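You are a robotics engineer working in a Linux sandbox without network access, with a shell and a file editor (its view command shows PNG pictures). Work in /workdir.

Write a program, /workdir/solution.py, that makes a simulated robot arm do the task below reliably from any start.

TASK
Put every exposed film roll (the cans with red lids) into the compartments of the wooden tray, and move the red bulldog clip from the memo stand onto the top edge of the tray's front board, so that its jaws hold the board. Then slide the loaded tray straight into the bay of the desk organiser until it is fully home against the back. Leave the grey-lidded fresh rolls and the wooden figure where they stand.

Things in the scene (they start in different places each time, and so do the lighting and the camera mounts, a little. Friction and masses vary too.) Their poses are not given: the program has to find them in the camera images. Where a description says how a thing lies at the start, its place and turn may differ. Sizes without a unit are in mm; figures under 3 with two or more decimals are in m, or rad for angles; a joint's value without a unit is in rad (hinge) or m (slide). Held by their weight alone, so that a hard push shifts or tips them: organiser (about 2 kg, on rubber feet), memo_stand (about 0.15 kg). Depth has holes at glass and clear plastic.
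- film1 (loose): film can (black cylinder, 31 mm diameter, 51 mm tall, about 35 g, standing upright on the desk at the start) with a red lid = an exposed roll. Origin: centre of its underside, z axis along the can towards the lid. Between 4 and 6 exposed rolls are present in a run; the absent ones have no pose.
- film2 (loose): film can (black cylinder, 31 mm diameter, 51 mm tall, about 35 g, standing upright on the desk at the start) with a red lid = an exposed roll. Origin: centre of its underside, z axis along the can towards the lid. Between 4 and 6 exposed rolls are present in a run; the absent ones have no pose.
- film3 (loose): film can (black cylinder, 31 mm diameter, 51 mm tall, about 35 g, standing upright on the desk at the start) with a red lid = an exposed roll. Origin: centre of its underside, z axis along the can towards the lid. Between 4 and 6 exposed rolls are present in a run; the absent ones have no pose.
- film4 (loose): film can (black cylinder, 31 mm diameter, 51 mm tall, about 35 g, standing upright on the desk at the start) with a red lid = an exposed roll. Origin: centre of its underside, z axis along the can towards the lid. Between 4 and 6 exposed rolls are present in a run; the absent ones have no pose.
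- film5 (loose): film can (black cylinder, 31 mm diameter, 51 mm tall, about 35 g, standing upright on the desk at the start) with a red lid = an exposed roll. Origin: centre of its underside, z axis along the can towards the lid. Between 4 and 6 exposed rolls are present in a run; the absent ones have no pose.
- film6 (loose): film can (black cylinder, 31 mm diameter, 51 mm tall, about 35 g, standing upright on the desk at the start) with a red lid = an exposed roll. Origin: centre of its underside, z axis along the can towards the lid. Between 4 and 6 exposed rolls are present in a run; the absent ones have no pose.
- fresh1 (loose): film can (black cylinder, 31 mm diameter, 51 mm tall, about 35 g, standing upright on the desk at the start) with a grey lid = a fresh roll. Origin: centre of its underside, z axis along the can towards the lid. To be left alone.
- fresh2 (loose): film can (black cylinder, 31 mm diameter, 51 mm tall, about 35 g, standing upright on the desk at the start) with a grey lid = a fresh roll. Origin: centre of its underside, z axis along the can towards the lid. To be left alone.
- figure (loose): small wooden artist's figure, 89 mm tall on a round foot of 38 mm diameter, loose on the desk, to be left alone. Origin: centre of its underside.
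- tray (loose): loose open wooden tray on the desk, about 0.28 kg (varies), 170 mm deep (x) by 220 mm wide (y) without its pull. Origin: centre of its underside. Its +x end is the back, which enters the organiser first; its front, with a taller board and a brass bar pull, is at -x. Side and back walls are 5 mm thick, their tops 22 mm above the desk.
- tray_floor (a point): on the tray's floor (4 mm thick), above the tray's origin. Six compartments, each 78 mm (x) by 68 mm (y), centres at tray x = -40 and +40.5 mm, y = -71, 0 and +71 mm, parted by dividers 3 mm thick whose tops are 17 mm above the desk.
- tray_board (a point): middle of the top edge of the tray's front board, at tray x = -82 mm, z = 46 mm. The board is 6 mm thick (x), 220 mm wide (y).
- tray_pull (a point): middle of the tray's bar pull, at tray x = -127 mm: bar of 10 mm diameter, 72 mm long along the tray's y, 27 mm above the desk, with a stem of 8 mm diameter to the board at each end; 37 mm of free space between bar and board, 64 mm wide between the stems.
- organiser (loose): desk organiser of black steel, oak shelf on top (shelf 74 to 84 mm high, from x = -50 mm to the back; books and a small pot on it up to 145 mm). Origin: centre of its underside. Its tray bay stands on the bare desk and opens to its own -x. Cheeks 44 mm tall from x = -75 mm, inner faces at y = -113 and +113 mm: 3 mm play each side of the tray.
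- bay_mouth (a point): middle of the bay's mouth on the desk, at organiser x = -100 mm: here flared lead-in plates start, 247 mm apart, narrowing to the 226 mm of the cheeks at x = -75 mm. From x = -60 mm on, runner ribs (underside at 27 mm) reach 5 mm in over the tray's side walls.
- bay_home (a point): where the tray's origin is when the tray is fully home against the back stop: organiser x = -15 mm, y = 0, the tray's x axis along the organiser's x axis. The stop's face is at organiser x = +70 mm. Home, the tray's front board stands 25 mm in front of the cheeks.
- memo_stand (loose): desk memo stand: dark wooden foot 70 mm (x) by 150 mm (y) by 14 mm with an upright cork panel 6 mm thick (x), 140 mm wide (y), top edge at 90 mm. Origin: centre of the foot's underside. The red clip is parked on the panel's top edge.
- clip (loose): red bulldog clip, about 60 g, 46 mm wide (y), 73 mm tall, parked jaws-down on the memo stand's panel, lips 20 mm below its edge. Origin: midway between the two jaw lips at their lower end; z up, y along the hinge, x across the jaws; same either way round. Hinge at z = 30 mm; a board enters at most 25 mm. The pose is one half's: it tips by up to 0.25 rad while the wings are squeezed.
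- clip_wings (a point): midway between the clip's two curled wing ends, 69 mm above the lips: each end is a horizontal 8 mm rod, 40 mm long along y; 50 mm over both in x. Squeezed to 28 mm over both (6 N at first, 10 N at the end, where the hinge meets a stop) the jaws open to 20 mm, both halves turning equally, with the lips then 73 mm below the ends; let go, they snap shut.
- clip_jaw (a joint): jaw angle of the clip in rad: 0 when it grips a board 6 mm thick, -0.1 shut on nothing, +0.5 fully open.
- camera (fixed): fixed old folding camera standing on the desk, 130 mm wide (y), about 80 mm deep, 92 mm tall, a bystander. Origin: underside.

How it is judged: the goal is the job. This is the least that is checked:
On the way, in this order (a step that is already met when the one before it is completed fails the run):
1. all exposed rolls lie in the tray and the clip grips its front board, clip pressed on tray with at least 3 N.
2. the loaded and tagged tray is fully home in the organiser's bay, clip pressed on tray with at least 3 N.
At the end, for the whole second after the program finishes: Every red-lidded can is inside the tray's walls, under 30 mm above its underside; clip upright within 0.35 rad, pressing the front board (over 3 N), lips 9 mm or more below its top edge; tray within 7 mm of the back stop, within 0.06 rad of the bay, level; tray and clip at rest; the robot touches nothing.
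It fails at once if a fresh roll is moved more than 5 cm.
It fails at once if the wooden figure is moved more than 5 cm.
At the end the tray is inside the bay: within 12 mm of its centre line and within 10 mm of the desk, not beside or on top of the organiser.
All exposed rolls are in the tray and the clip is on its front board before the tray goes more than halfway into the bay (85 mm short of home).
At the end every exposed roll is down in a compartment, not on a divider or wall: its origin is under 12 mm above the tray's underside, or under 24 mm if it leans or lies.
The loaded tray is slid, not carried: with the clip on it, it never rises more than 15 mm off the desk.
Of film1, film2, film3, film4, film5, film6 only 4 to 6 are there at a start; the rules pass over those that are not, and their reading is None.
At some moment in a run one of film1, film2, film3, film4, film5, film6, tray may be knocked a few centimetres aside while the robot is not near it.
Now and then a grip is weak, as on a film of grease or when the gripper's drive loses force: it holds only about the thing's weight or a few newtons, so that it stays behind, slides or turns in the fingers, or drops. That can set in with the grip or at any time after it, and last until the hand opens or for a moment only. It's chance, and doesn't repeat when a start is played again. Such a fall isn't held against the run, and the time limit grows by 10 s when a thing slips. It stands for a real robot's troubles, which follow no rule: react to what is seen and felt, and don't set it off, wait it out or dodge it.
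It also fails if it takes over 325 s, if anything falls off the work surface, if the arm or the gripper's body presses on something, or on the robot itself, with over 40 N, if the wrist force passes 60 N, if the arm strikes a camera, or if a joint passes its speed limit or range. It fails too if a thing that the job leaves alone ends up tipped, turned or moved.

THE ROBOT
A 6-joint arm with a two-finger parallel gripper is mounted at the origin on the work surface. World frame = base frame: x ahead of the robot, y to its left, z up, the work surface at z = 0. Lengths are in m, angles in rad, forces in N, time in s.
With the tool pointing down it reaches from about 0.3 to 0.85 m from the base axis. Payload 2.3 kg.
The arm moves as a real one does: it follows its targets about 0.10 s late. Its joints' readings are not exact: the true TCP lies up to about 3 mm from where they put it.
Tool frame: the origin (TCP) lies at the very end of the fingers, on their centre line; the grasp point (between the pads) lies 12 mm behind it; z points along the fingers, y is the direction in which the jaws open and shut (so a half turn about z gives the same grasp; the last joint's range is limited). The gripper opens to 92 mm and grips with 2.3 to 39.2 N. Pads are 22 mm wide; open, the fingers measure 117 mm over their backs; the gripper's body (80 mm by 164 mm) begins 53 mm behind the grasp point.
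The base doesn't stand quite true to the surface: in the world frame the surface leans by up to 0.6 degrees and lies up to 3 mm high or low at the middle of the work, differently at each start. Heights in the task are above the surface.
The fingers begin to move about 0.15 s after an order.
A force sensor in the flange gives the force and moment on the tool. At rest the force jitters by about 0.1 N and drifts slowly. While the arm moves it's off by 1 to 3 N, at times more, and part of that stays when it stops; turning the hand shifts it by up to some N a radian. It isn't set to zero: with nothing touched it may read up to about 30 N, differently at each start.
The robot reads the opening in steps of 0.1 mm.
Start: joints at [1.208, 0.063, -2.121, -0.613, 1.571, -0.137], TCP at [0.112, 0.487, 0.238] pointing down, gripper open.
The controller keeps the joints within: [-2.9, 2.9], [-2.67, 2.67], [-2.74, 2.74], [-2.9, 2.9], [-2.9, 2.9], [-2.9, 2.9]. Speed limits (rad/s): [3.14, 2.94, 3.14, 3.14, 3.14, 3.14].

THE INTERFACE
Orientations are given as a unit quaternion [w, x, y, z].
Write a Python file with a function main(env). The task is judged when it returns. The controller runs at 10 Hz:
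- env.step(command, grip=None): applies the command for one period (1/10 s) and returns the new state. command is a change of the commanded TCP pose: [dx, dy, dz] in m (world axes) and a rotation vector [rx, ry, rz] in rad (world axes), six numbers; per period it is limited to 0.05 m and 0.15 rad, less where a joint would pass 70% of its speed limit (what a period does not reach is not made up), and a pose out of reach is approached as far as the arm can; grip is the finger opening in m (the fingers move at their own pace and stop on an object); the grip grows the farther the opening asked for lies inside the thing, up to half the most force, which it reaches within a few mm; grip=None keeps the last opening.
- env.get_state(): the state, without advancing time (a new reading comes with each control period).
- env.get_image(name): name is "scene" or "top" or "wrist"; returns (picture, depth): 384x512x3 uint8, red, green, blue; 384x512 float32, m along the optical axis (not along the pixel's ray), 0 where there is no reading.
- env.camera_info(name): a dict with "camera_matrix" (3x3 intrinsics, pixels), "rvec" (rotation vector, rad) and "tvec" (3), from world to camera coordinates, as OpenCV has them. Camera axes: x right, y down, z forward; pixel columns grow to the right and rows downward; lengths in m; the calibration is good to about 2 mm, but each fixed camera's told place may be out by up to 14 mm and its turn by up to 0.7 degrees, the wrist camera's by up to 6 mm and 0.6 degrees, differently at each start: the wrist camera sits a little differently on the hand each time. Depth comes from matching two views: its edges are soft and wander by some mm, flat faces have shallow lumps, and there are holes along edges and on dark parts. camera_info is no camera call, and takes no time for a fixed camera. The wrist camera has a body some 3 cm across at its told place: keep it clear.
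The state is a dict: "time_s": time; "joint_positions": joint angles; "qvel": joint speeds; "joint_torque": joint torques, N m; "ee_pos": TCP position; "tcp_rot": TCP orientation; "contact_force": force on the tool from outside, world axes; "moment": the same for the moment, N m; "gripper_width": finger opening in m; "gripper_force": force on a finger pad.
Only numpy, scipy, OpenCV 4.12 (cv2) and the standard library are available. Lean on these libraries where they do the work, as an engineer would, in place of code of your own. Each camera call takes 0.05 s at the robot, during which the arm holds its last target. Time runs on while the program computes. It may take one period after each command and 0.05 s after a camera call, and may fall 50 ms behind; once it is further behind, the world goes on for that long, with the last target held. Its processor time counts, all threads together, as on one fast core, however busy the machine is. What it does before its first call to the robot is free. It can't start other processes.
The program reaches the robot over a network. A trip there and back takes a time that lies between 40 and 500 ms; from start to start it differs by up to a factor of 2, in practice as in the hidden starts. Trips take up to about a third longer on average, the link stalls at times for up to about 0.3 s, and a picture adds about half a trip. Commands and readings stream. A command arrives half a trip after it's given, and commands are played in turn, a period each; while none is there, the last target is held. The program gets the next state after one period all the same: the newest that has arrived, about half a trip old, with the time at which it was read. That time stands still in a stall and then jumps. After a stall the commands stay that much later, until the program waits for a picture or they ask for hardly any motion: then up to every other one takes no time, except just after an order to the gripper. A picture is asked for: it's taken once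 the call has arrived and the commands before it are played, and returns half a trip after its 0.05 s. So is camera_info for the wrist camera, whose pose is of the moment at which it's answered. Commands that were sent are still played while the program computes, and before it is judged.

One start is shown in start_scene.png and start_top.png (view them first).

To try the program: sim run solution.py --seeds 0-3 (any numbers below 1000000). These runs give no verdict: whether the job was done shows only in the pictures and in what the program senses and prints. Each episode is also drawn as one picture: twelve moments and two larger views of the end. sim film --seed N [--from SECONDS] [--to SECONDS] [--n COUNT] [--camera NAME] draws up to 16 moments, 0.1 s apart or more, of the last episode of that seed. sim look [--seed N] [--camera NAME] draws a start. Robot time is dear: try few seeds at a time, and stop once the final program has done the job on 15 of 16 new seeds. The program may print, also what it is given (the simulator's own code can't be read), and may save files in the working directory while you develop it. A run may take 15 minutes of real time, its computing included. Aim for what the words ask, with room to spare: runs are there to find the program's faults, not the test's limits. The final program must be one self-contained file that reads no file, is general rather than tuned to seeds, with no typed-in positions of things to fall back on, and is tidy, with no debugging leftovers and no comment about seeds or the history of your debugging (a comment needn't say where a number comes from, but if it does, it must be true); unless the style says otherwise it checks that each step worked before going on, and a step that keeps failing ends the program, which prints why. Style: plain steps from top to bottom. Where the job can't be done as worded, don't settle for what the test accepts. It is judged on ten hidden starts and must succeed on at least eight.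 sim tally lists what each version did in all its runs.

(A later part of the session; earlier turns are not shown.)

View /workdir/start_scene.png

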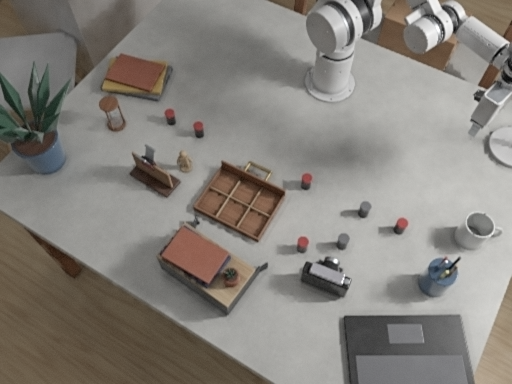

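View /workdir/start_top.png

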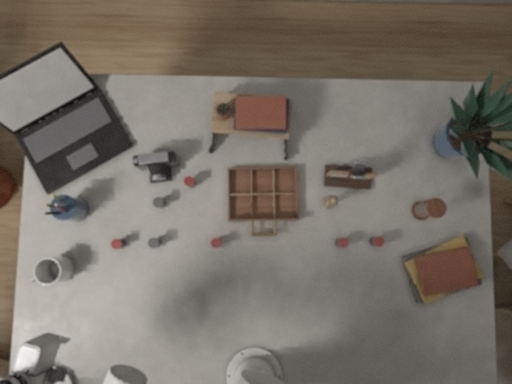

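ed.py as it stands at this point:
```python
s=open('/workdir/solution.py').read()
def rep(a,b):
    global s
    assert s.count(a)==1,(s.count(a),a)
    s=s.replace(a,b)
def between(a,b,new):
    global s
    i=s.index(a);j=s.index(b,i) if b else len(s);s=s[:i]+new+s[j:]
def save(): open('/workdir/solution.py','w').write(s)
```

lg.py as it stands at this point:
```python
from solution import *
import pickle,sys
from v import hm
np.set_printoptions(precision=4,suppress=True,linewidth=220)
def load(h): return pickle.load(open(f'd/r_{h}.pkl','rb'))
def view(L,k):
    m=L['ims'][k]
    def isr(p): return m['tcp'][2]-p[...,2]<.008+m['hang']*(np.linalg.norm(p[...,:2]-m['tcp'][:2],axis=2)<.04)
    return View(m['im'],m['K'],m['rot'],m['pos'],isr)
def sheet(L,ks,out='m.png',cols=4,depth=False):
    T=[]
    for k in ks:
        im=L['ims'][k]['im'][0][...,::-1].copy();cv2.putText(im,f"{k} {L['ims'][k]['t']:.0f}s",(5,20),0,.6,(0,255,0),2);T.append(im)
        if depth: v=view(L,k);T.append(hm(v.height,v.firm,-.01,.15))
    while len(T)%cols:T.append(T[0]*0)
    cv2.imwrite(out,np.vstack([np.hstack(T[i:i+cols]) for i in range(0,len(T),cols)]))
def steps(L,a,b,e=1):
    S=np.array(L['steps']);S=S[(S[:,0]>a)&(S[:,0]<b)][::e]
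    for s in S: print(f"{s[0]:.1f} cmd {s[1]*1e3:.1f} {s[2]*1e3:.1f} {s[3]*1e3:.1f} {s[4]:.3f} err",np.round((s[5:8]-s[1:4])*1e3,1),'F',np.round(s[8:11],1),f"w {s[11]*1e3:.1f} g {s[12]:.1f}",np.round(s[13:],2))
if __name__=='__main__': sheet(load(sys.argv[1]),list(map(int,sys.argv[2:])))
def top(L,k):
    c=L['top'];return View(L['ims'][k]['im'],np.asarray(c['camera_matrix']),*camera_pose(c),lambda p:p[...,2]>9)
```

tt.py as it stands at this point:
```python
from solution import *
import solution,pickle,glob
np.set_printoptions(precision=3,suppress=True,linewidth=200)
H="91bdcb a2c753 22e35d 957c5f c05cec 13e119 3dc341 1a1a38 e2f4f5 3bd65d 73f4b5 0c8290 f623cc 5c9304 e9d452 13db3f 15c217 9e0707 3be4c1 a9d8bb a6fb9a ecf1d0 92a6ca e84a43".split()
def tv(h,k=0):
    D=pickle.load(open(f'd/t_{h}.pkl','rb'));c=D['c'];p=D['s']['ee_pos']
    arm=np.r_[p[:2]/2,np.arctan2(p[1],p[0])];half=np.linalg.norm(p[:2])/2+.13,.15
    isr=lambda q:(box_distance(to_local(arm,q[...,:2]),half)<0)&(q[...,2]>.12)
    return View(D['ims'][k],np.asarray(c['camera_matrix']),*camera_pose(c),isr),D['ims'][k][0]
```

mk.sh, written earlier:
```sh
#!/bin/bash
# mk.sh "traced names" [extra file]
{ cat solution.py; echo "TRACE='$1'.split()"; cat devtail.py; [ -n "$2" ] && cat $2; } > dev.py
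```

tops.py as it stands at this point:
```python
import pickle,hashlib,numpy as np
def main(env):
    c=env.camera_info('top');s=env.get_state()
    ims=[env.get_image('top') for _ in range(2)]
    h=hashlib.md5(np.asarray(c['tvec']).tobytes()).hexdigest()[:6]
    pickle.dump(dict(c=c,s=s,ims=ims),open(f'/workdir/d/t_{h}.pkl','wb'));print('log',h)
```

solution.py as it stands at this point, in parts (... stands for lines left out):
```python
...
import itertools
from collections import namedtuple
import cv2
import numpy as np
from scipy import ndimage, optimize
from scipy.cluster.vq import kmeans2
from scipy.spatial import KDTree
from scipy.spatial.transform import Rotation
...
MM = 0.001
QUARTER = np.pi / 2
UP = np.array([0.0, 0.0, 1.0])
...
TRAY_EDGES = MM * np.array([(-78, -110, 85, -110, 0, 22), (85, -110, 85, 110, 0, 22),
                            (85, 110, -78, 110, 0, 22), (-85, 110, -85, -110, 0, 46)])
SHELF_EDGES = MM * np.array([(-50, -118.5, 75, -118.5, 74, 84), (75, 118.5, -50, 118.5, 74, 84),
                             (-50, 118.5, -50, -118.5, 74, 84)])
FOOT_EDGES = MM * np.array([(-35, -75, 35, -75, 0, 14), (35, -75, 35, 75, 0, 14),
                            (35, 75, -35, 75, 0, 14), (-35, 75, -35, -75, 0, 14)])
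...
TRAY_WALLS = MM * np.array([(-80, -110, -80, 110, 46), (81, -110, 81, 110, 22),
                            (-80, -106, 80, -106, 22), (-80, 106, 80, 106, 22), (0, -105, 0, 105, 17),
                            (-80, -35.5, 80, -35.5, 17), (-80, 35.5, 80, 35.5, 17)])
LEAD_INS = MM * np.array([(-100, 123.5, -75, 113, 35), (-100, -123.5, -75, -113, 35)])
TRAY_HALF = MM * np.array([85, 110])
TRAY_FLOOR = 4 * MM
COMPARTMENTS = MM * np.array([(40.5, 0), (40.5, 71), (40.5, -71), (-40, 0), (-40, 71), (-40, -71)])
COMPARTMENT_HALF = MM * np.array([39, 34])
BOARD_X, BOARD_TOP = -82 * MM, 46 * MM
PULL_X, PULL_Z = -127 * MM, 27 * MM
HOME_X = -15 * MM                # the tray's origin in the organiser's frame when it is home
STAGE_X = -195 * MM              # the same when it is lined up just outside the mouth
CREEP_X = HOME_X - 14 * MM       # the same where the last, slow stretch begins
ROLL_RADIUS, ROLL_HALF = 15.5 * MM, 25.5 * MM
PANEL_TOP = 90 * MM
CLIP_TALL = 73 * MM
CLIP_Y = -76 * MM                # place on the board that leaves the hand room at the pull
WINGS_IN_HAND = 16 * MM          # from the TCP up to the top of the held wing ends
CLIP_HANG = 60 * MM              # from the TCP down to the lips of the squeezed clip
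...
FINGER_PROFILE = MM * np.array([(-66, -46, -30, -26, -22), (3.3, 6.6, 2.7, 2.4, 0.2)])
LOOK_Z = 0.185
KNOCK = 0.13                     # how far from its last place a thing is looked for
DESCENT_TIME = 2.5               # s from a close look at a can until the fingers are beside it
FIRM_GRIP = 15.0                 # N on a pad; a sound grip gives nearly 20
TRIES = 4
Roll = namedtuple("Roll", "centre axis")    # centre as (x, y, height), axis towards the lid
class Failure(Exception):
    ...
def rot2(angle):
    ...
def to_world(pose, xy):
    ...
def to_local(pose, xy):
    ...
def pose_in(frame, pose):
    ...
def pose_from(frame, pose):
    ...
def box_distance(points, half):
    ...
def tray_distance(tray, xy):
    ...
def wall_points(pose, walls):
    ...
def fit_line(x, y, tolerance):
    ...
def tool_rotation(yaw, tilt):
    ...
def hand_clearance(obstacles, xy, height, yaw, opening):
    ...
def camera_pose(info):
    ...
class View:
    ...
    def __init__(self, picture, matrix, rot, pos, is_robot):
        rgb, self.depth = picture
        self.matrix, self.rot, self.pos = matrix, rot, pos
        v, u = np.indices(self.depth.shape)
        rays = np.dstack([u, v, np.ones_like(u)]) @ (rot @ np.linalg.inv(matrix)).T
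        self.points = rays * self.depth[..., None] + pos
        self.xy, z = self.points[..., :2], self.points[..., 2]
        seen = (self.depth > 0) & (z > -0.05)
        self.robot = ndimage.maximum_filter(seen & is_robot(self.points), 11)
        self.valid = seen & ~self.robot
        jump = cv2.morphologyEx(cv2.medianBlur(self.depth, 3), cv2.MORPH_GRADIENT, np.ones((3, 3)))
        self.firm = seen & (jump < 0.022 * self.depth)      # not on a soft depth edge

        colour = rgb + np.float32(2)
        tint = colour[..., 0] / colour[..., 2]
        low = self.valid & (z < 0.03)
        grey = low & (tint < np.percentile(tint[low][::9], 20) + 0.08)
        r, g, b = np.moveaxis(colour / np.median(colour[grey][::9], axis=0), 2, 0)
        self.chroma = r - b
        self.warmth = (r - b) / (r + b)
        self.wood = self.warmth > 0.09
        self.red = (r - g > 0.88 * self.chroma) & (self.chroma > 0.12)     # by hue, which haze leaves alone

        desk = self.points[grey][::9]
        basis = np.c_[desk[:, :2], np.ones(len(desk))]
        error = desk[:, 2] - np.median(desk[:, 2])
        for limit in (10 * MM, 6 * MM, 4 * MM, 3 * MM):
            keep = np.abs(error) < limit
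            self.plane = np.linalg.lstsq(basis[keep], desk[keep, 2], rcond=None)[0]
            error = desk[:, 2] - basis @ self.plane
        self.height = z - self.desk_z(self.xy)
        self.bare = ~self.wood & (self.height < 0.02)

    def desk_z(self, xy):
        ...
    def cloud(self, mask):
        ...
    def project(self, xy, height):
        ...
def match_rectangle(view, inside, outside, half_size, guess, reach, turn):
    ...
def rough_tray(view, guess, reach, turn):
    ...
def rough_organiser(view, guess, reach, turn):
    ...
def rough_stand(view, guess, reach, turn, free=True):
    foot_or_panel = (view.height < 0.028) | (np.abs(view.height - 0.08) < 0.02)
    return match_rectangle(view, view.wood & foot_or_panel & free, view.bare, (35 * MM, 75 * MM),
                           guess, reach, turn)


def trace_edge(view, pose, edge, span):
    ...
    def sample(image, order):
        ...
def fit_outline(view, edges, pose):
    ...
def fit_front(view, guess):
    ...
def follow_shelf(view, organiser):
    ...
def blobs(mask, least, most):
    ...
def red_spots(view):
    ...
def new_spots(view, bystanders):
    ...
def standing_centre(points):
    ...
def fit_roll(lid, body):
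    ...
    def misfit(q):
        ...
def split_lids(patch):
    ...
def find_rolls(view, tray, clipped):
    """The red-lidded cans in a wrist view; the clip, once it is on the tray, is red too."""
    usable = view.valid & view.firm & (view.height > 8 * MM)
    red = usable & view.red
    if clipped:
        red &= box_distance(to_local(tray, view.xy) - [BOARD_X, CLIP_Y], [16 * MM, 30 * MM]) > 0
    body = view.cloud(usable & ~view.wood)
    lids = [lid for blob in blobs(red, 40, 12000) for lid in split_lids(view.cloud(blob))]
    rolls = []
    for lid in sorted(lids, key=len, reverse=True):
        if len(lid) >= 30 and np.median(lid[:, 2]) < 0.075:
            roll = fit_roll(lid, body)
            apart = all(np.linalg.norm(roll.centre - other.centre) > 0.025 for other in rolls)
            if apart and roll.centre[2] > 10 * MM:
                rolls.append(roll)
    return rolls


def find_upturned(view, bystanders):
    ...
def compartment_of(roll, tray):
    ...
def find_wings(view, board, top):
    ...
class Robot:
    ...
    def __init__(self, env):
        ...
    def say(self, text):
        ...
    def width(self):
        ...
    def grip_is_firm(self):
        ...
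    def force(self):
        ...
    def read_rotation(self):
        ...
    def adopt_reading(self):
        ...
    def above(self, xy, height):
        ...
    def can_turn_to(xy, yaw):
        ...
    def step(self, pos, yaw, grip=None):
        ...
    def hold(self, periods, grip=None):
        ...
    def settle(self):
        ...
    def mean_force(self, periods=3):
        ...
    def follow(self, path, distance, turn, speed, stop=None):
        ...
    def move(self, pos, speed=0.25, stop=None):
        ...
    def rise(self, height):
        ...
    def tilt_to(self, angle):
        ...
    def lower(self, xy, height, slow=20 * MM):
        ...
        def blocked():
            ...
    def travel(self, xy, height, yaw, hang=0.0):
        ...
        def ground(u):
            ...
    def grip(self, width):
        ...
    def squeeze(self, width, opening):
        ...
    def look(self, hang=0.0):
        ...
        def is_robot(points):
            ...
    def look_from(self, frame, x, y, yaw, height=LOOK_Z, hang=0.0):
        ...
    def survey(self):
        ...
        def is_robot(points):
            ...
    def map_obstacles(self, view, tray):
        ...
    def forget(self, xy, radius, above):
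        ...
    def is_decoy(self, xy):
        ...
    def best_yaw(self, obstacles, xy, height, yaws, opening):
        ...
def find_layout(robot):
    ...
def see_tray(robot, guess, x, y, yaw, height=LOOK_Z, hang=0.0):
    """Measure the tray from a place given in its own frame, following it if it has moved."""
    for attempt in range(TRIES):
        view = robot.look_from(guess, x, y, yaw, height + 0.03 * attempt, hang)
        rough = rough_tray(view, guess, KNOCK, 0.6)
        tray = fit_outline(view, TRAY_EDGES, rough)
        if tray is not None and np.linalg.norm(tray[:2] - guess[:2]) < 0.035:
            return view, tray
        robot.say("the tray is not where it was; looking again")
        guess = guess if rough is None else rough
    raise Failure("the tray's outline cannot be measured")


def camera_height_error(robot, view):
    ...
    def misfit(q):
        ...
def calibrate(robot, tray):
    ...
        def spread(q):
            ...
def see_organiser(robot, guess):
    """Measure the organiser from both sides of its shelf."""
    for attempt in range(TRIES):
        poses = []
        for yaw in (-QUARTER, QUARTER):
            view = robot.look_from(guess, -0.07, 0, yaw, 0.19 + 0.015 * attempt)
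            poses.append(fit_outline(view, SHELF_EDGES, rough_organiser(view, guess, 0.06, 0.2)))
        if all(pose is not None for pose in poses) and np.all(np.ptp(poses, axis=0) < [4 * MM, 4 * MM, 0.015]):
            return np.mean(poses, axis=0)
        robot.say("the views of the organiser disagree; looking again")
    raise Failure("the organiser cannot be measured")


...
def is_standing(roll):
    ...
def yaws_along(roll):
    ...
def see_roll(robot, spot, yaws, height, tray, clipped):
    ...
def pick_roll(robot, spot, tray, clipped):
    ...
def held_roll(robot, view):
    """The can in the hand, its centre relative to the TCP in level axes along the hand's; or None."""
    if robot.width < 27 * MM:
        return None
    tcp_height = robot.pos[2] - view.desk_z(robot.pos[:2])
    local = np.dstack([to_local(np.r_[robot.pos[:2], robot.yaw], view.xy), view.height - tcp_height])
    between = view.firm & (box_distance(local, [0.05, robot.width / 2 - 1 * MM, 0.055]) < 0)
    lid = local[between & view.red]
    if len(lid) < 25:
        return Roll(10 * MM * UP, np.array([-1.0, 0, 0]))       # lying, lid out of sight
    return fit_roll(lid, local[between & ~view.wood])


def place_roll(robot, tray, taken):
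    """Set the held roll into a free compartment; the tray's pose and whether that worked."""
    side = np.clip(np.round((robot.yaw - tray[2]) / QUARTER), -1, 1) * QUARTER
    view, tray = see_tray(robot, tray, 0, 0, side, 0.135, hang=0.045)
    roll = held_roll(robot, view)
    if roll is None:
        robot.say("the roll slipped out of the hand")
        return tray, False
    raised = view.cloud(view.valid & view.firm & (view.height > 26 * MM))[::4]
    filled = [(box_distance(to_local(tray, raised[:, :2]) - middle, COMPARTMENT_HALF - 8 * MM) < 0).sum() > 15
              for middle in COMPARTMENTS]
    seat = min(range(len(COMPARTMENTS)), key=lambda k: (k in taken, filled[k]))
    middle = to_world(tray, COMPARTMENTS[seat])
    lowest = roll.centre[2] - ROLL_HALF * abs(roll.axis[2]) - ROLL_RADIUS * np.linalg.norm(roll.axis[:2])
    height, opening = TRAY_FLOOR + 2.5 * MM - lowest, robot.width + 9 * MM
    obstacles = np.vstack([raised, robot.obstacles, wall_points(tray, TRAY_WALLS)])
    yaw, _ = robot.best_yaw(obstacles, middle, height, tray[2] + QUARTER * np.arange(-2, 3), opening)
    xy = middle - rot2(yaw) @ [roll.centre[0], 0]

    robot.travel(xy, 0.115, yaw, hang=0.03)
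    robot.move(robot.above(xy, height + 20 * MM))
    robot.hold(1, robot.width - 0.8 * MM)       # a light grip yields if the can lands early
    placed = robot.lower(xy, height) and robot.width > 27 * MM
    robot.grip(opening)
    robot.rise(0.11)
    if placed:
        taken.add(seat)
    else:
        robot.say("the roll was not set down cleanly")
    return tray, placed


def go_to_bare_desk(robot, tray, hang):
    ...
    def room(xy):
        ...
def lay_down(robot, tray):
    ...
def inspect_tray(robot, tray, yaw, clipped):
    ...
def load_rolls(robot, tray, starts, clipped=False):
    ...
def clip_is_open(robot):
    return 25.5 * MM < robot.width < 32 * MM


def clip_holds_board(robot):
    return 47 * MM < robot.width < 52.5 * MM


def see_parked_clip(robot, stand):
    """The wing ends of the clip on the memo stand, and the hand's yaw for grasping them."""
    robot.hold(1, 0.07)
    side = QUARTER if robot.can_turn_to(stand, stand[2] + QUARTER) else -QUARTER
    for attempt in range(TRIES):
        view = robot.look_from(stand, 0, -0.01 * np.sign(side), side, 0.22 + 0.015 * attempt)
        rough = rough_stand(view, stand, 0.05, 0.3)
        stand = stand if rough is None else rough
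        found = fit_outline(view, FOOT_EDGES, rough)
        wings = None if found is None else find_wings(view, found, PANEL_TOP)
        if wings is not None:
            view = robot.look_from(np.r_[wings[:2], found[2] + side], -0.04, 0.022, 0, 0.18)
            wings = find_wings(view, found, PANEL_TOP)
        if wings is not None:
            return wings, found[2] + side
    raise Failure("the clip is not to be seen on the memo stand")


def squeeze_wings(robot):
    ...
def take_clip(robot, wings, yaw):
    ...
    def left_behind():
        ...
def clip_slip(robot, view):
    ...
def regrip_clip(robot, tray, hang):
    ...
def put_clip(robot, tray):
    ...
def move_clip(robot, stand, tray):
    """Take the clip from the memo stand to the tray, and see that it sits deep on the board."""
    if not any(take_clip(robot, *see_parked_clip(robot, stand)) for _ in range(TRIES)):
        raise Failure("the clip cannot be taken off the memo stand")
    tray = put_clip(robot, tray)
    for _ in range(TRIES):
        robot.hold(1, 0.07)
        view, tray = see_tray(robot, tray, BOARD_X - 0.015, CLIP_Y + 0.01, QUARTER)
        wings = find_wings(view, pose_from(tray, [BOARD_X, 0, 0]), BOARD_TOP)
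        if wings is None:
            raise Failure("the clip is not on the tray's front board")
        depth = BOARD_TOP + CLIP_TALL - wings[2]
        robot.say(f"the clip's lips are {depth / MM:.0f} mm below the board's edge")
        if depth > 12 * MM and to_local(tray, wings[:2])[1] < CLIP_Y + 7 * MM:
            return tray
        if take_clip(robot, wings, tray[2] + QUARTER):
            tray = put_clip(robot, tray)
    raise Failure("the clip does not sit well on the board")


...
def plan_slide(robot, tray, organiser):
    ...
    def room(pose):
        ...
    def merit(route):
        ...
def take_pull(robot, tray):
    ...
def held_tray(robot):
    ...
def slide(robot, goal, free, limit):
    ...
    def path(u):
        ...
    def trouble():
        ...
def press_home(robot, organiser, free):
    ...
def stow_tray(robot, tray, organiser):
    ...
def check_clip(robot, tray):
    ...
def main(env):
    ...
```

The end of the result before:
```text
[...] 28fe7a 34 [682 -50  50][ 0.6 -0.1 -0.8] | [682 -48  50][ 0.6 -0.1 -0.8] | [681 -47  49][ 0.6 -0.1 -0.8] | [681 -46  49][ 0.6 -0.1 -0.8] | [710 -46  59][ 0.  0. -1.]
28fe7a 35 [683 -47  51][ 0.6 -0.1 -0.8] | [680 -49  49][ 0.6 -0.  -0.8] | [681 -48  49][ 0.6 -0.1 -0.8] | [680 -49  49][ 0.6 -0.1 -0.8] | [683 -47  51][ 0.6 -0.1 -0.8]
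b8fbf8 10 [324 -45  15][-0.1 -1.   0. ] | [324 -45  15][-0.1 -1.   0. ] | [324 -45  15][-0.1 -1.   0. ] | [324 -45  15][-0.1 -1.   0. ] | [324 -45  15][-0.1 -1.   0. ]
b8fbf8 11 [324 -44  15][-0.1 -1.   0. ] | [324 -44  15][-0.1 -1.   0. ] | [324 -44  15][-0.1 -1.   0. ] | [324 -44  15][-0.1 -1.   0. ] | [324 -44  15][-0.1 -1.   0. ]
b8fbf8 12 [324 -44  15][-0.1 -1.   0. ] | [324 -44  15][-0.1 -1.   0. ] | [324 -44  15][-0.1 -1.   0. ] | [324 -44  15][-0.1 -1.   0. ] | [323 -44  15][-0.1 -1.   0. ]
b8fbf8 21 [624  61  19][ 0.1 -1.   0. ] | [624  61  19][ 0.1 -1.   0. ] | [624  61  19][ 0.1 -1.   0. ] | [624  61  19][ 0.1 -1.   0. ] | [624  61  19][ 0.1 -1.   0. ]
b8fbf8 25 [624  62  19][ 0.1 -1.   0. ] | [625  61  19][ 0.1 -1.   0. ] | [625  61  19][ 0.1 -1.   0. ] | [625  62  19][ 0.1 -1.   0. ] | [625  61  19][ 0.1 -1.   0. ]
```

```bash
cd /workdir && python3 - <<'E'
from ed import *
rep('''     # by hue, which haze leaves alone
''','''     # by hue, which haze leaves alone
        self.dull = ~self.red & (self.chroma < 0.17)                      # as a can's glossy body is
''')
rep("view.cloud(usable & ~view.wood)","view.cloud(usable & view.dull)")
rep("local[between & ~view.wood]","local[between & view.dull]")
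save()
E
grep -n -B3 -A2 "self.dull =" solution.py; python3 cmp.py | grep held; ./mk.sh "see_parked_clip"; sim run dev.py --seeds 301,200,201
```

```text
155-        self.warmth = (r - b) / (r + b)
156-        self.wood = self.warmth > 0.09
157-        self.red = (r - g > 0.88 * self.chroma) & (self.chroma > 0.12)     # by hue, which haze leaves alone
158:        self.dull = ~self.red & (self.chroma < 0.17)                      # as a can's glossy body is
159-
160-        desk = self.points[grey][::9]
seed 301: ran (148.76 s, 2.43 s of it while the program computed)
  peaks (forces smoothed over 0.04 s; joint_speed as a share of its limit): {'wrist_N': 26.77, 'joint_speed': 0.4}
  printed:
       0.0 s  5 exposed rolls on the desk
      94.0 s  5 rolls down in the tray, 0 to fetch
          . see_parked_clip 21 97.8 (array([ 0.5452, -0.4027,  0.1424]), np.float64(1.5053012124842384))
     112.5 s  the clip's lips are 17 mm below the board's edge
     112.5 s  tray 190.1 mm short of home, 66.4 mm aside, turned -0.271 rad
     122.8 s  tray 179.7 mm short of home, 0.5 mm aside, turned 0.005 rad
     145.5 s  tray 0.6 mm short of home, 0.4 mm aside, turned 0.001 rad
     147.3 s  done
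    log 13e119
seed 200: ran (142.15 s, 2.46 s of it while the program computed)
  peaks (forces smoothed over 0.04 s; joint_speed as a share of its limit): {'wrist_N': 28.56, 'joint_speed': 0.4}
  printed:
       0.0 s  5 exposed rolls on the desk
      47.9 s  the grip is weak; taking a new one
      92.8 s  5 rolls down in the tray, 0 to fetch
          . see_parked_clip 21 95.6 (array([ 0.6065, -0.2286,  0.1437]), np.float64(1.3292473009564683))
     108.9 s  the clip's lips are 17 mm below the board's edge
     108.9 s  tray 210.8 mm short of home, 4.9 mm aside, turned -0.072 rad
     117.2 s  tray 198.9 mm short of home, -0.2 mm aside, turned -0.004 rad
     139.1 s  tray -0.1 mm short of home, -0.1 mm aside, turned -0.010 rad
     140.8 s  done
    log 91bdcb
seed 201: ran (156.29 s, 2.74 s of it while the program computed)
  peaks (forces smoothed over 0.04 s; joint_speed as a share of its limit): {'wrist_N': 30.9, 'joint_speed': 0.4}
  printed:
       0.0 s  5 exposed rolls on the desk
      43.7 s  the roll was not set down cleanly
      51.7 s  2 rolls down in the tray, 3 to fetch
     102.6 s  5 rolls down in the tray, 0 to fetch
          . see_parked_clip 23 106.2 (array([0.5199, 0.3581, 0.1432]), np.float64(1.7280601842813679))
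     120.8 s  the clip's lips are 18 mm below the board's edge
     120.8 s  tray 209.8 mm short of home, 48.5 mm aside, turned 0.177 rad
     130.4 s  tray 199.3 mm short of home, 2.4 mm aside, turned 0.012 rad
     153.2 s  tray -0.4 mm short of home, -0.2 mm aside, turned -0.001 rad
     154.8 s  done
    log a2c753
seed 200 drawn, picture: /workdir/pics/film_68_200.png
seed 201 drawn, picture: /workdir/pics/film_68_201.png
seed 301 drawn, picture: /workdir/pics/film_68_301.png
3 run
```

```bash
cd /workdir && python3 - <<'E'
from lg import *
L=load('a2c753');steps(L,40,43.7)
E
```

```bash
cd /workdir && cat > hz.py <<'E'
from lg import *
import solution as S
def hazed(L,k,cx,cy,a,sig=90):
    m=L['ims'][k];im=m['im'][0].astype(float);v,u=np.indices(im.shape[:2])
    w=(a*np.exp(-((u-cx)**2+(v-cy)**2)/2/sig**2))[...,None]
    im=(im*(1-w)+w*cv2.GaussianBlur(im,(0,0),60)).astype(np.uint8)
    def isr(p): return m['tcp'][2]-p[...,2]<.008+m['hang']*(np.linalg.norm(p[...,:2]-m['tcp'][:2],axis=2)<.04)
    return View((im,m['im'][1]),m['K'],m['rot'],m['pos'],isr)
for h,ks in (('13e119',20),('91bdcb',20),('a2c753',22),('3bd65d',18),('f623cc',20),('92a6ca',18)):
    L=load(h);m=L['ims'][ks];v=view(L,ks)
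    g=np.r_[m['tcp'][:2],m['yaw']-QUARTER];s0=fit_outline(v,FOOT_EDGES,rough_stand(v,g,.05,.3))
    if s0 is None: print(h,'no');continue
    foot=v.valid&(box_distance(to_local(s0,v.xy),[.03,.07])<0)&(abs(v.height-.014)<.003)
    print(h,'foot warmth',np.percentile(v.warmth[foot],[10,50,90]))
    for a in (.3,.5):
        v=hazed(L,ks,240,170,a);r=rough_stand(v,g,.05,.3);s=fit_outline(v,FOOT_EDGES,r)
        print('   stand',a,r is not None,None if s is None else s-s0)
    for k in (1,3,9,11):
        m=L['ims'][k];v=view(L,k);t0=fit_outline(v,TRAY_EDGES,rough_tray(v,np.r_[m['tcp'][:2],0],.13,.6))
        if t0 is None: continue
        o=[]
        for c in ((240,170),(120,100),(380,200)):
            v=hazed(L,k,*c,.55);t=fit_outline(v,TRAY_EDGES,rough_tray(v,t0,.13,.6));o.append(None if t is None else round(abs(t-t0).max(),4))
        print('   tray',k,o)
E
python3 hz.py
```

```text
40.0 cmd 558.3 56.4 129.1 1.773 err [ -7.1 -18.2   5.4] F [ 8.7  2.8 -2.5] w 30.6 g 19.6 [-0.28  0.09 -0.13]
40.1 cmd 564.9 74.6 124.6 1.773 err [-11.4 -31.    9. ] F [ 7.8  1.1 -2.1] w 30.6 g 19.6 [-0.28  0.09 -0.13]
40.2 cmd 570.9 93.3 120.1 1.773 err [-12.1 -36.7  10.3] F [ 7.7  1.  -1.6] w 30.6 g 19.6 [-0.26  0.06 -0.11]
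40.3 cmd 575.1 107.9 116.7 1.773 err [-10.2 -34.9   9. ] F [ 8.4  2.1 -2.3] w 30.6 g 19.6 [-0.24  0.05 -0.13]
40.4 cmd 576.6 113.9 115.3 1.773 err [ -5.1 -19.3   4.2] F [8.6 3.6 0.2] w 30.6 g 19.6 [-0.21  0.01 -0.11]
40.5 cmd 576.6 113.9 109.4 1.773 err [-1.6 -6.4  6.9] F [ 8.3  3.4 -2.3] w 30.6 g 19.6 [-0.16  0.05 -0.12]
40.6 cmd 576.6 113.9 95.4 1.773 err [ 0.1 -0.1 19.4] F [ 8.9  3.2 -2.5] w 30.6 g 19.6 [-0.18  0.08 -0.11]
40.7 cmd 576.6 113.9 78.7 1.773 err [ 1.8  0.6 33.9] F [ 8.8  2.1 -3. ] w 30.6 g 19.6 [-0.19  0.07 -0.11]
40.8 cmd 576.6 113.9 64.7 1.773 err [ 2.7  0.7 40. ] F [ 8.2  2.3 -2.4] w 30.6 g 19.6 [-0.23  0.05 -0.12]
40.9 cmd 576.6 113.9 58.9 1.773 err [ 1.4  0.5 25.7] F [ 7.4  2.7 -2.4] w 30.6 g 19.6 [-0.21  0.09 -0.12]
41.0 cmd 576.6 113.9 58.9 1.773 err [-0.1  0.4  8.8] F [ 8.   2.9 -2.3] w 30.6 g 19.6 [-0.22  0.07 -0.13]
41.1 cmd 576.6 113.9 58.9 1.773 err [-1.1  0.3 -0.5] F [ 8.5  2.6 -2.5] w 30.6 g 19.6 [-0.23  0.07 -0.12]
41.2 cmd 576.6 113.9 58.9 1.773 err [-0.4  0.2 -0.9] F [ 8.1  2.  -2.7] w 30.6 g 19.6 [-0.21  0.04 -0.11]
41.3 cmd 576.6 113.9 58.9 1.773 err [0.7 0.2 1.6] F [ 8.   2.6 -2. ] w 30.6 g 19.6 [-0.21  0.07 -0.13]
41.4 cmd 576.6 113.9 58.9 1.773 err [1.  0.1 2.2] F [ 7.9  2.5 -1.7] w 30.6 g 19.6 [-0.22  0.05 -0.11]
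41.5 cmd 576.6 113.9 58.9 1.773 err [1.  0.1 2.2] F [ 8.1  2.5 -1.3] w 30.6 g 14.7 [-0.23  0.06 -0.13]
41.6 cmd 576.6 113.9 58.9 1.773 err [0.8 0.  1.8] F [ 8.7  2.4 -1.9] w 30.8 g 3.1 [-0.21  0.05 -0.11]
41.7 cmd 576.6 113.9 58.0 1.773 err [0.6 0.  2.1] F [ 8.3  2.7 -1.7] w 30.3 g 19.6 [-0.22  0.06 -0.13]
41.8 cmd 576.6 113.9 55.7 1.773 err [ 0.5 -0.   3.9] F [ 7.8  2.6 -1.6] w 30.3 g 19.6 [-0.22  0.05 -0.12]
41.9 cmd 576.6 113.9 52.5 1.773 err [ 0.6 -0.   6.5] F [ 7.5  2.6 -1.6] w 30.3 g 19.6 [-0.22  0.06 -0.12]
42.0 cmd 576.6 113.9 48.9 1.773 err [0.6 0.  8.2] F [ 8.2  2.7 -2. ] w 30.3 g 19.6 [-0.23  0.06 -0.12]
42.1 cmd 576.6 113.9 45.2 1.773 err [ 0.5 -0.   8.5] F [ 8.3  2.3 -2.1] w 30.3 g 19.6 [-0.23  0.06 -0.13]
42.2 cmd 576.6 113.9 42.0 1.773 err [ 0.2 -0.   7.7] F [ 8.   2.1 -2.4] w 30.3 g 19.6 [-0.23  0.06 -0.13]
42.3 cmd 576.6 113.9 39.7 1.773 err [-0.  -0.1  6.3] F [ 8.5  1.8 -3.1] w 30.3 g 19.6 [-0.22  0.06 -0.14]
42.4 cmd 576.6 113.9 38.9 1.773 err [ 0.2 -0.1  4. ] F [  9.2  -1.6 -16.4] w 30.3 g 19.6 [-0.38  0.81 -0.14]
42.5 cmd 576.8 113.8 41.9 1.773 err [1.8 0.  0.9] F [  9.3  -4.7 -23. ] w 30.3 g 19.6 [-0.5   1.24 -0.16]
42.6 cmd 576.9 113.8 44.9 1.773 err [ 2.4  0.1 -2.1] F [  9.   -3.6 -20.9] w 30.3 g 19.6 [-0.51  1.14 -0.14]
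42.7 cmd 576.9 113.8 44.9 1.773 err [ 1.7  0.  -1.9] F [ 8.7  2.8 -5.9] w 30.3 g 19.6 [-0.19 -0.18 -0.12]
42.8 cmd 576.9 113.8 44.9 1.773 err [ 0.5 -0.2 -1. ] F [ 8.8  2.2 -2.9] w 30.3 g 19.6 [-0.22  0.06 -0.11]
42.9 cmd 576.9 113.8 44.9 1.773 err [ 0.7 -0.1  0.6] F [ 9.   2.5 -3.2] w 31.3 g 0.0 [-0.23  0.08 -0.12]
43.0 cmd 576.9 113.8 44.9 1.773 err [ 0.6 -0.1  0.6] F [ 8.5  2.6 -2.3] w 38.2 g 0.0 [-0.24  0.08 -0.13]
43.1 cmd 576.9 113.8 44.9 1.773 err [ 0.5 -0.1  0.5] F [ 8.9  2.9 -2.5] w 39.3 g 0.0 [-0.23  0.06 -0.13]
43.2 cmd 576.9 113.8 49.8 1.773 err [ 0.4 -0.1 -4.4] F [ 8.9  2.8 -2.8] w 39.6 g 0.0 [-0.24  0.07 -0.14]
43.3 cmd 576.9 113.8 61.9 1.773 err [  0.1  -0.1 -16.6] F [ 9.6  3.  -1.7] w 39.6 g 0.0 [-0.25  0.07 -0.13]
43.4 cmd 576.9 113.8 77.6 1.773 err [ -0.9  -0.2 -29.7] F [ 9.2  1.8 -1.9] w 39.6 g 0.0 [-0.25  0.03 -0.13]
43.5 cmd 576.9 113.8 93.3 1.773 err [ -1.1  -0.2 -35.2] F [ 8.6  2.2 -2.5] w 39.6 g 0.0 [-0.21  0.07 -0.12]
43.6 cmd 576.9 113.8 105.5 1.773 err [ -1.   -0.2 -32.7] F [ 8.5  1.2 -3.3] w 39.6 g 0.0 [-0.23  0.04 -0.12]
```

```text
13e119 foot warmth [0.0745 0.096  0.1475]
   stand 0.3 True None
   stand 0.5 True [ 0.0247 -0.0016 -0.0041]
   tray 1 [np.float64(0.0001), np.float64(0.0002), np.float64(0.0)]
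   tray 3 [np.float64(0.0), np.float64(0.0), np.float64(0.0002)]
   tray 9 [np.float64(0.0001), np.float64(0.0002), np.float64(0.0001)]
   tray 11 [np.float64(0.0001), np.float64(0.0), np.float64(0.0002)]
91bdcb foot warmth [0.2482 0.2738 0.3111]
   stand 0.3 True [ 0.    -0.    -0.001]
   stand 0.5 True [ 0.0001  0.     -0.0024]
   tray 1 [np.float64(0.0001), np.float64(0.0002), np.float64(0.0002)]
   tray 3 [np.float64(0.0002), np.float64(0.0001), np.float64(0.0001)]
   tray 9 [np.float64(0.0002), np.float64(0.0), np.float64(0.0002)]
   tray 11 [np.float64(0.0), np.float64(0.0002), np.float64(0.0001)]
a2c753 foot warmth [0.2095 0.2527 0.3436]
   stand 0.3 True [ 0.     -0.     -0.0006]
   stand 0.5 True [0.     0.     0.0007]
   tray 1 [np.float64(0.0), np.float64(0.0002), np.float64(0.0001)]
   tray 3 [np.float64(0.0001), np.float64(0.0003), np.float64(0.0002)]
   tray 9 [np.float64(0.0001), np.float64(0.0), np.float64(0.0)]
   tray 11 [np.float64(0.0002), np.float64(0.0002), np.float64(0.0002)]
3bd65d foot warmth [0.1691 0.2409 0.401 ]
   stand 0.3 True [ 0.0001 -0.0001 -0.0004]
   stand 0.5 True [ 0.     -0.0003 -0.0002]
   tray 1 [np.float64(0.0002), np.float64(0.0004), np.float64(0.0002)]
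   tray 3 [np.float64(0.0001), np.float64(0.0), np.float64(0.0)]
f623cc foot warmth [0.1822 0.2146 0.258 ]
   stand 0.3 True [ 0.     -0.0001 -0.0013]
   stand 0.5 True [-0.     -0.0008 -0.0011]
   tray 1 [np.float64(0.0), np.float64(0.0), np.float64(0.0002)]
   tray 3 [np.float64(0.0001), np.float64(0.0003), np.float64(0.0001)]
   tray 9 [np.float64(0.0001), np.float64(0.0001), np.float64(0.0002)]
   tray 11 [np.float64(0.0001), np.float64(0.0002), np.float64(0.0002)]
92a6ca foot warmth [0.183  0.3352 0.4063]
   stand 0.3 True [-0.     -0.      0.0009]
   stand 0.5 True [ 0.     -0.0001  0.0006]
   tray 1 [np.float64(0.0001), np.float64(0.0002), np.float64(0.0)]
   tray 3 [np.float64(0.0002), np.float64(0.0002), np.float64(0.0001)]
   tray 9 [np.float64(0.0001), np.float64(0.0), np.float64(0.0004)]
   tray 11 [np.float64(0.0001), np.float64(0.0), np.float64(0.0001)]
```

```bash
cd /workdir && python3 - <<'E'
from ed import *
rep('''    robot.move(robot.above(xy, height + 20 * MM))
    robot.hold(1, robot.width - 0.8 * MM)       # a light grip yields if the can lands early
''','')
rep('''    return match_rectangle(view, view.wood & foot_or_panel & free, view.bare, (35 * MM, 75 * MM),
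                           guess, reach, turn)''','''    brown = view.wood | ((view.warmth > 0.04) & (view.height > 8 * MM))
    return match_rectangle(view, brown & foot_or_panel & free, view.bare & ~brown, (35 * MM, 75 * MM),
                           guess, reach, turn)''')
rep('''    for attempt in range(TRIES):
        view = robot.look_from(stand, 0, -0.01 * np.sign(side), side, 0.22 + 0.015 * attempt)
''','''    for x, y in ((0, -0.01), (0.045, -0.01), (-0.045, -0.01), (0, -0.07)):
        view = robot.look_from(stand, x, y * np.sign(side), side, 0.22)
''')
rep('''(self.chroma > 0.12)     # by hue''','''(self.chroma > 0.12)    # by hue''')
rep('''(self.chroma < 0.17)                      # as''','''(self.chroma < 0.17)                      # as''')
save()
E
python3 hz.py | grep -v tray
python3 - <<'E'
from tt import *
import tt,old
def hv(h,c,a):
    D=pickle.load(open(f'd/t_{h}.pkl','rb'));ci=D['c'];im=D['ims'][0][0].astype(float);v,u=np.indices(im.shape[:2])
    w=(a*np.exp(-((u-c[0])**2+(v-c[1])**2)/2/70**2))[...,None]
    im=(im*(1-w)+w*cv2.GaussianBlur(im,(0,0),60)).astype(np.uint8)
    return View((im,D['ims'][0][1]),np.asarray(ci['camera_matrix']),*camera_pose(ci),lambda q:(q[...,0]<.25)&(q[...,2]>.12))
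for h in H:
    v,_=tv(h);a=np.array([.55,0,0]);tray=rough_tray(v,a,.35,1.2);org=rough_organiser(v,a,.4,1.2)
    free=(tray_distance(tray,v.xy)>.01)&(box_distance(to_local(org,v.xy),[.1,.14])>0)
    s0=old.rough_stand(v,a,.5,QUARTER,free);s=rough_stand(v,a,.5,QUARTER,free)
    w=hv(h,v.project(s0[None,:2],0)[0][0],.5);s1=rough_stand(w,a,.5,QUARTER,free);s2=old.rough_stand(w,a,.5,QUARTER,free)
    sp=red_spots(v);w=hv(h,v.project(sp[0][None],.05)[0][0],.5)
    print(h,s-s0,None if s1 is None else s1-s0,None if s2 is None else s2-s0,len(sp),len(red_spots(w)))
E
```

```text
13e119 foot warmth [0.0745 0.096  0.1475]
   stand 0.3 True [-0.0006  0.0001  0.0036]
   stand 0.5 True [-0.0013  0.0002 -0.0072]
91bdcb foot warmth [0.2482 0.2738 0.3111]
   stand 0.3 True [ 0.    -0.    -0.001]
   stand 0.5 True [ 0.0001  0.     -0.0032]
a2c753 foot warmth [0.2095 0.2527 0.3436]
   stand 0.3 True [ 0.     -0.     -0.0006]
   stand 0.5 True [0.     0.     0.0007]
3bd65d foot warmth [0.1691 0.2409 0.401 ]
   stand 0.3 True [ 0.     -0.0001  0.    ]
   stand 0.5 True [ 0.     -0.0002  0.0006]
f623cc foot warmth [0.1822 0.2146 0.258 ]
   stand 0.3 True [ 0.     -0.0001 -0.0013]
   stand 0.5 True [-0.     -0.0008 -0.0011]
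92a6ca foot warmth [0.183  0.3352 0.4063]
   stand 0.3 True [-0.     -0.      0.0009]
   stand 0.5 True [ 0.     -0.0001  0.0006]
91bdcb [0.   0.   0.05] [0.    0.004 0.   ] [-0.064  0.484 -0.15 ] 5 5
a2c753 [ 0.    0.   -0.05] [ 0.    0.   -0.05] [ 0.144 -0.652 -0.35 ] 5 5
22e35d [ 0.    0.   -0.05] [0. 0. 0.] [-0.076  0.792  0.   ] 4 4
957c5f [0.    0.004 0.05 ] [0. 0. 0.] [ 0.136 -0.508  0.55 ] 4 4
c05cec [-0.004  0.    -0.05 ] [0.   0.   0.05] [ 0.044  0.556 -0.2  ] 5 5
13e119 [ 0.    0.   -0.05] [0. 0. 0.] [-0.036  0.76  -0.15 ] 5 5
3dc341 [0. 0. 0.] [0. 0. 0.] [ 0.076 -0.56  -0.25 ] 6 6
1a1a38 [0.   0.   0.05] [0. 0. 0.] [-0.008 -0.524  0.2  ] 4 4
e2f4f5 [-0.008  0.004  0.1  ] [-0.004  0.004 -0.15 ] [-0.096 -0.724  0.2  ] 6 6
3bd65d [-0.004  0.    -0.05 ] [-0.004  0.    -0.05 ] [-0.316 -0.244 -1.15 ] 4 4
73f4b5 [-0.004  0.    -0.05 ] [-0.004  0.     0.   ] [ 0.004  0.612 -0.1  ] 4 4
0c8290 [ 0.    -0.008  0.05 ] [ 0.004 -0.004  0.   ] [-0.352 -0.812 -1.5  ] 5 5
f623cc [0. 0. 0.] [0. 0. 0.] [-0.008  0.52   0.1  ] 5 5
5c9304 [0. 0. 0.] [0. 0. 0.] [-0.02   0.492 -0.4  ] 5 5
e9d452 [0. 0. 0.] [0.004 0.004 0.05 ] [ 0.024 -0.764 -0.3  ] 4 4
13db3f [ 0.    -0.004  0.05 ] [ 0.012  0.004 -0.25 ] [ 0.02  -0.704 -0.55 ] 4 4
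15c217 [ 0.    -0.004  0.05 ] [0. 0. 0.] [ 0.044 -0.552  0.45 ] 4 4
9e0707 [ 0.    0.   -0.05] [0. 0. 0.] [-0.016  0.736  0.65 ] 4 4
3be4c1 [-0.004  0.     0.   ] [0. 0. 0.] [-0.056  0.468 -0.35 ] 6 6
a9d8bb [-0.004  0.    -0.05 ] [0.   0.   0.05] [0.008 0.54  0.2  ] 5 5
a6fb9a [0. 0. 0.] [0. 0. 0.] [ 0.  -0.6 -0.2] 6 6
ecf1d0 [-0.004  0.004  0.   ] [0.   0.   0.05] [-0.004  0.62   0.05 ] 5 5
92a6ca [-0.008 -0.004  0.2  ] [-0.004 -0.004  0.2  ] [-0.112 -0.46   0.05 ] 4 4
e84a43 [0. 0. 0.] [ 0.004  0.    -0.1  ] [-0.032 -0.588 -0.3  ] 6 6
```

```bash
cd /workdir && sed -i 's/rough_stand(view, stand, 0.05, 0.3)/rough_stand(view, stand, 0.05, 0.45)/' solution.py && sed -n 155,159p solution.py && sim run solution.py --seeds 400-403
```

```text
        self.warmth = (r - b) / (r + b)
        self.wood = self.warmth > 0.09
        self.red = (r - g > 0.88 * self.chroma) & (self.chroma > 0.12)    # by hue, which haze leaves alone
        self.dull = ~self.red & (self.chroma < 0.17)                      # as a can's glossy body is

seed 400: ran (131.96 s, 2.0 s of it while the program computed)
  peaks (forces smoothed over 0.04 s; joint_speed as a share of its limit): {'wrist_N': 27.52, 'joint_speed': 0.4}
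  printed:
       0.0 s  4 exposed rolls on the desk
      79.2 s  4 rolls down in the tray, 0 to fetch
      97.0 s  the clip's lips are 17 mm below the board's edge
      97.0 s  tray 211.4 mm short of home, 19.9 mm aside, turned 0.270 rad
     106.4 s  tray 199.5 mm short of home, 1.7 mm aside, turned 0.010 rad
     129.0 s  tray -0.4 mm short of home, 0.2 mm aside, turned -0.004 rad
     130.6 s  done
seed 401: ran (130.03 s, 1.93 s of it while the program computed)
  peaks (forces smoothed over 0.04 s; joint_speed as a share of its limit): {'wrist_N': 27.81, 'joint_speed': 0.4}
  printed:
       0.0 s  4 exposed rolls on the desk
      77.8 s  4 rolls down in the tray, 0 to fetch
      95.0 s  the clip's lips are 18 mm below the board's edge
      95.0 s  tray 194.7 mm short of home, 24.7 mm aside, turned 0.068 rad
     103.9 s  tray 199.3 mm short of home, 1.9 mm aside, turned 0.008 rad
     126.8 s  tray 0.2 mm short of home, 0.5 mm aside, turned 0.003 rad
     128.7 s  done
seed 402: ran (163.16 s, 2.96 s of it while the program computed)
  peaks (forces smoothed over 0.04 s; joint_speed as a share of its limit): {'wrist_N': 27.13, 'joint_speed': 0.43}
  printed:
       0.0 s  6 exposed rolls on the desk
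      22.6 s  the grip is weak; taking a new one
     112.4 s  6 rolls down in the tray, 0 to fetch
     129.3 s  the clip's lips are 17 mm below the board's edge
     129.3 s  tray 168.8 mm short of home, -5.3 mm aside, turned 0.210 rad
     138.2 s  tray 179.7 mm short of home, 0.8 mm aside, turned 0.005 rad
     160.1 s  tray -0.5 mm short of home, 0.6 mm aside, turned 0.001 rad
     161.8 s  done
seed 403: ran (134.39 s, 2.23 s of it while the program computed)
  peaks (forces smoothed over 0.04 s; joint_speed as a share of its limit): {'wrist_N': 27.53, 'joint_speed': 0.4}
  printed:
       0.0 s  4 exposed rolls on the desk
      31.9 s  the roll is not where it was; looking again
      82.0 s  4 rolls down in the tray, 0 to fetch
      99.7 s  the clip's lips are 18 mm below the board's edge
      99.7 s  tray 189.5 mm short of home, -33.5 mm aside, turned -0.065 rad
     109.0 s  tray 179.8 mm short of home, -0.7 mm aside, turned -0.010 rad
     131.4 s  tray 0.5 mm short of home, -0.3 mm aside, turned -0.003 rad
     133.1 s  done
seed 400 drawn, picture: /workdir/pics/film_72_400.png
seed 401 drawn, picture: /workdir/pics/film_72_401.png
seed 402 drawn, picture: /workdir/pics/film_72_402.png
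seed 403 drawn, picture: /workdir/pics/film_72_403.png
4 run
```

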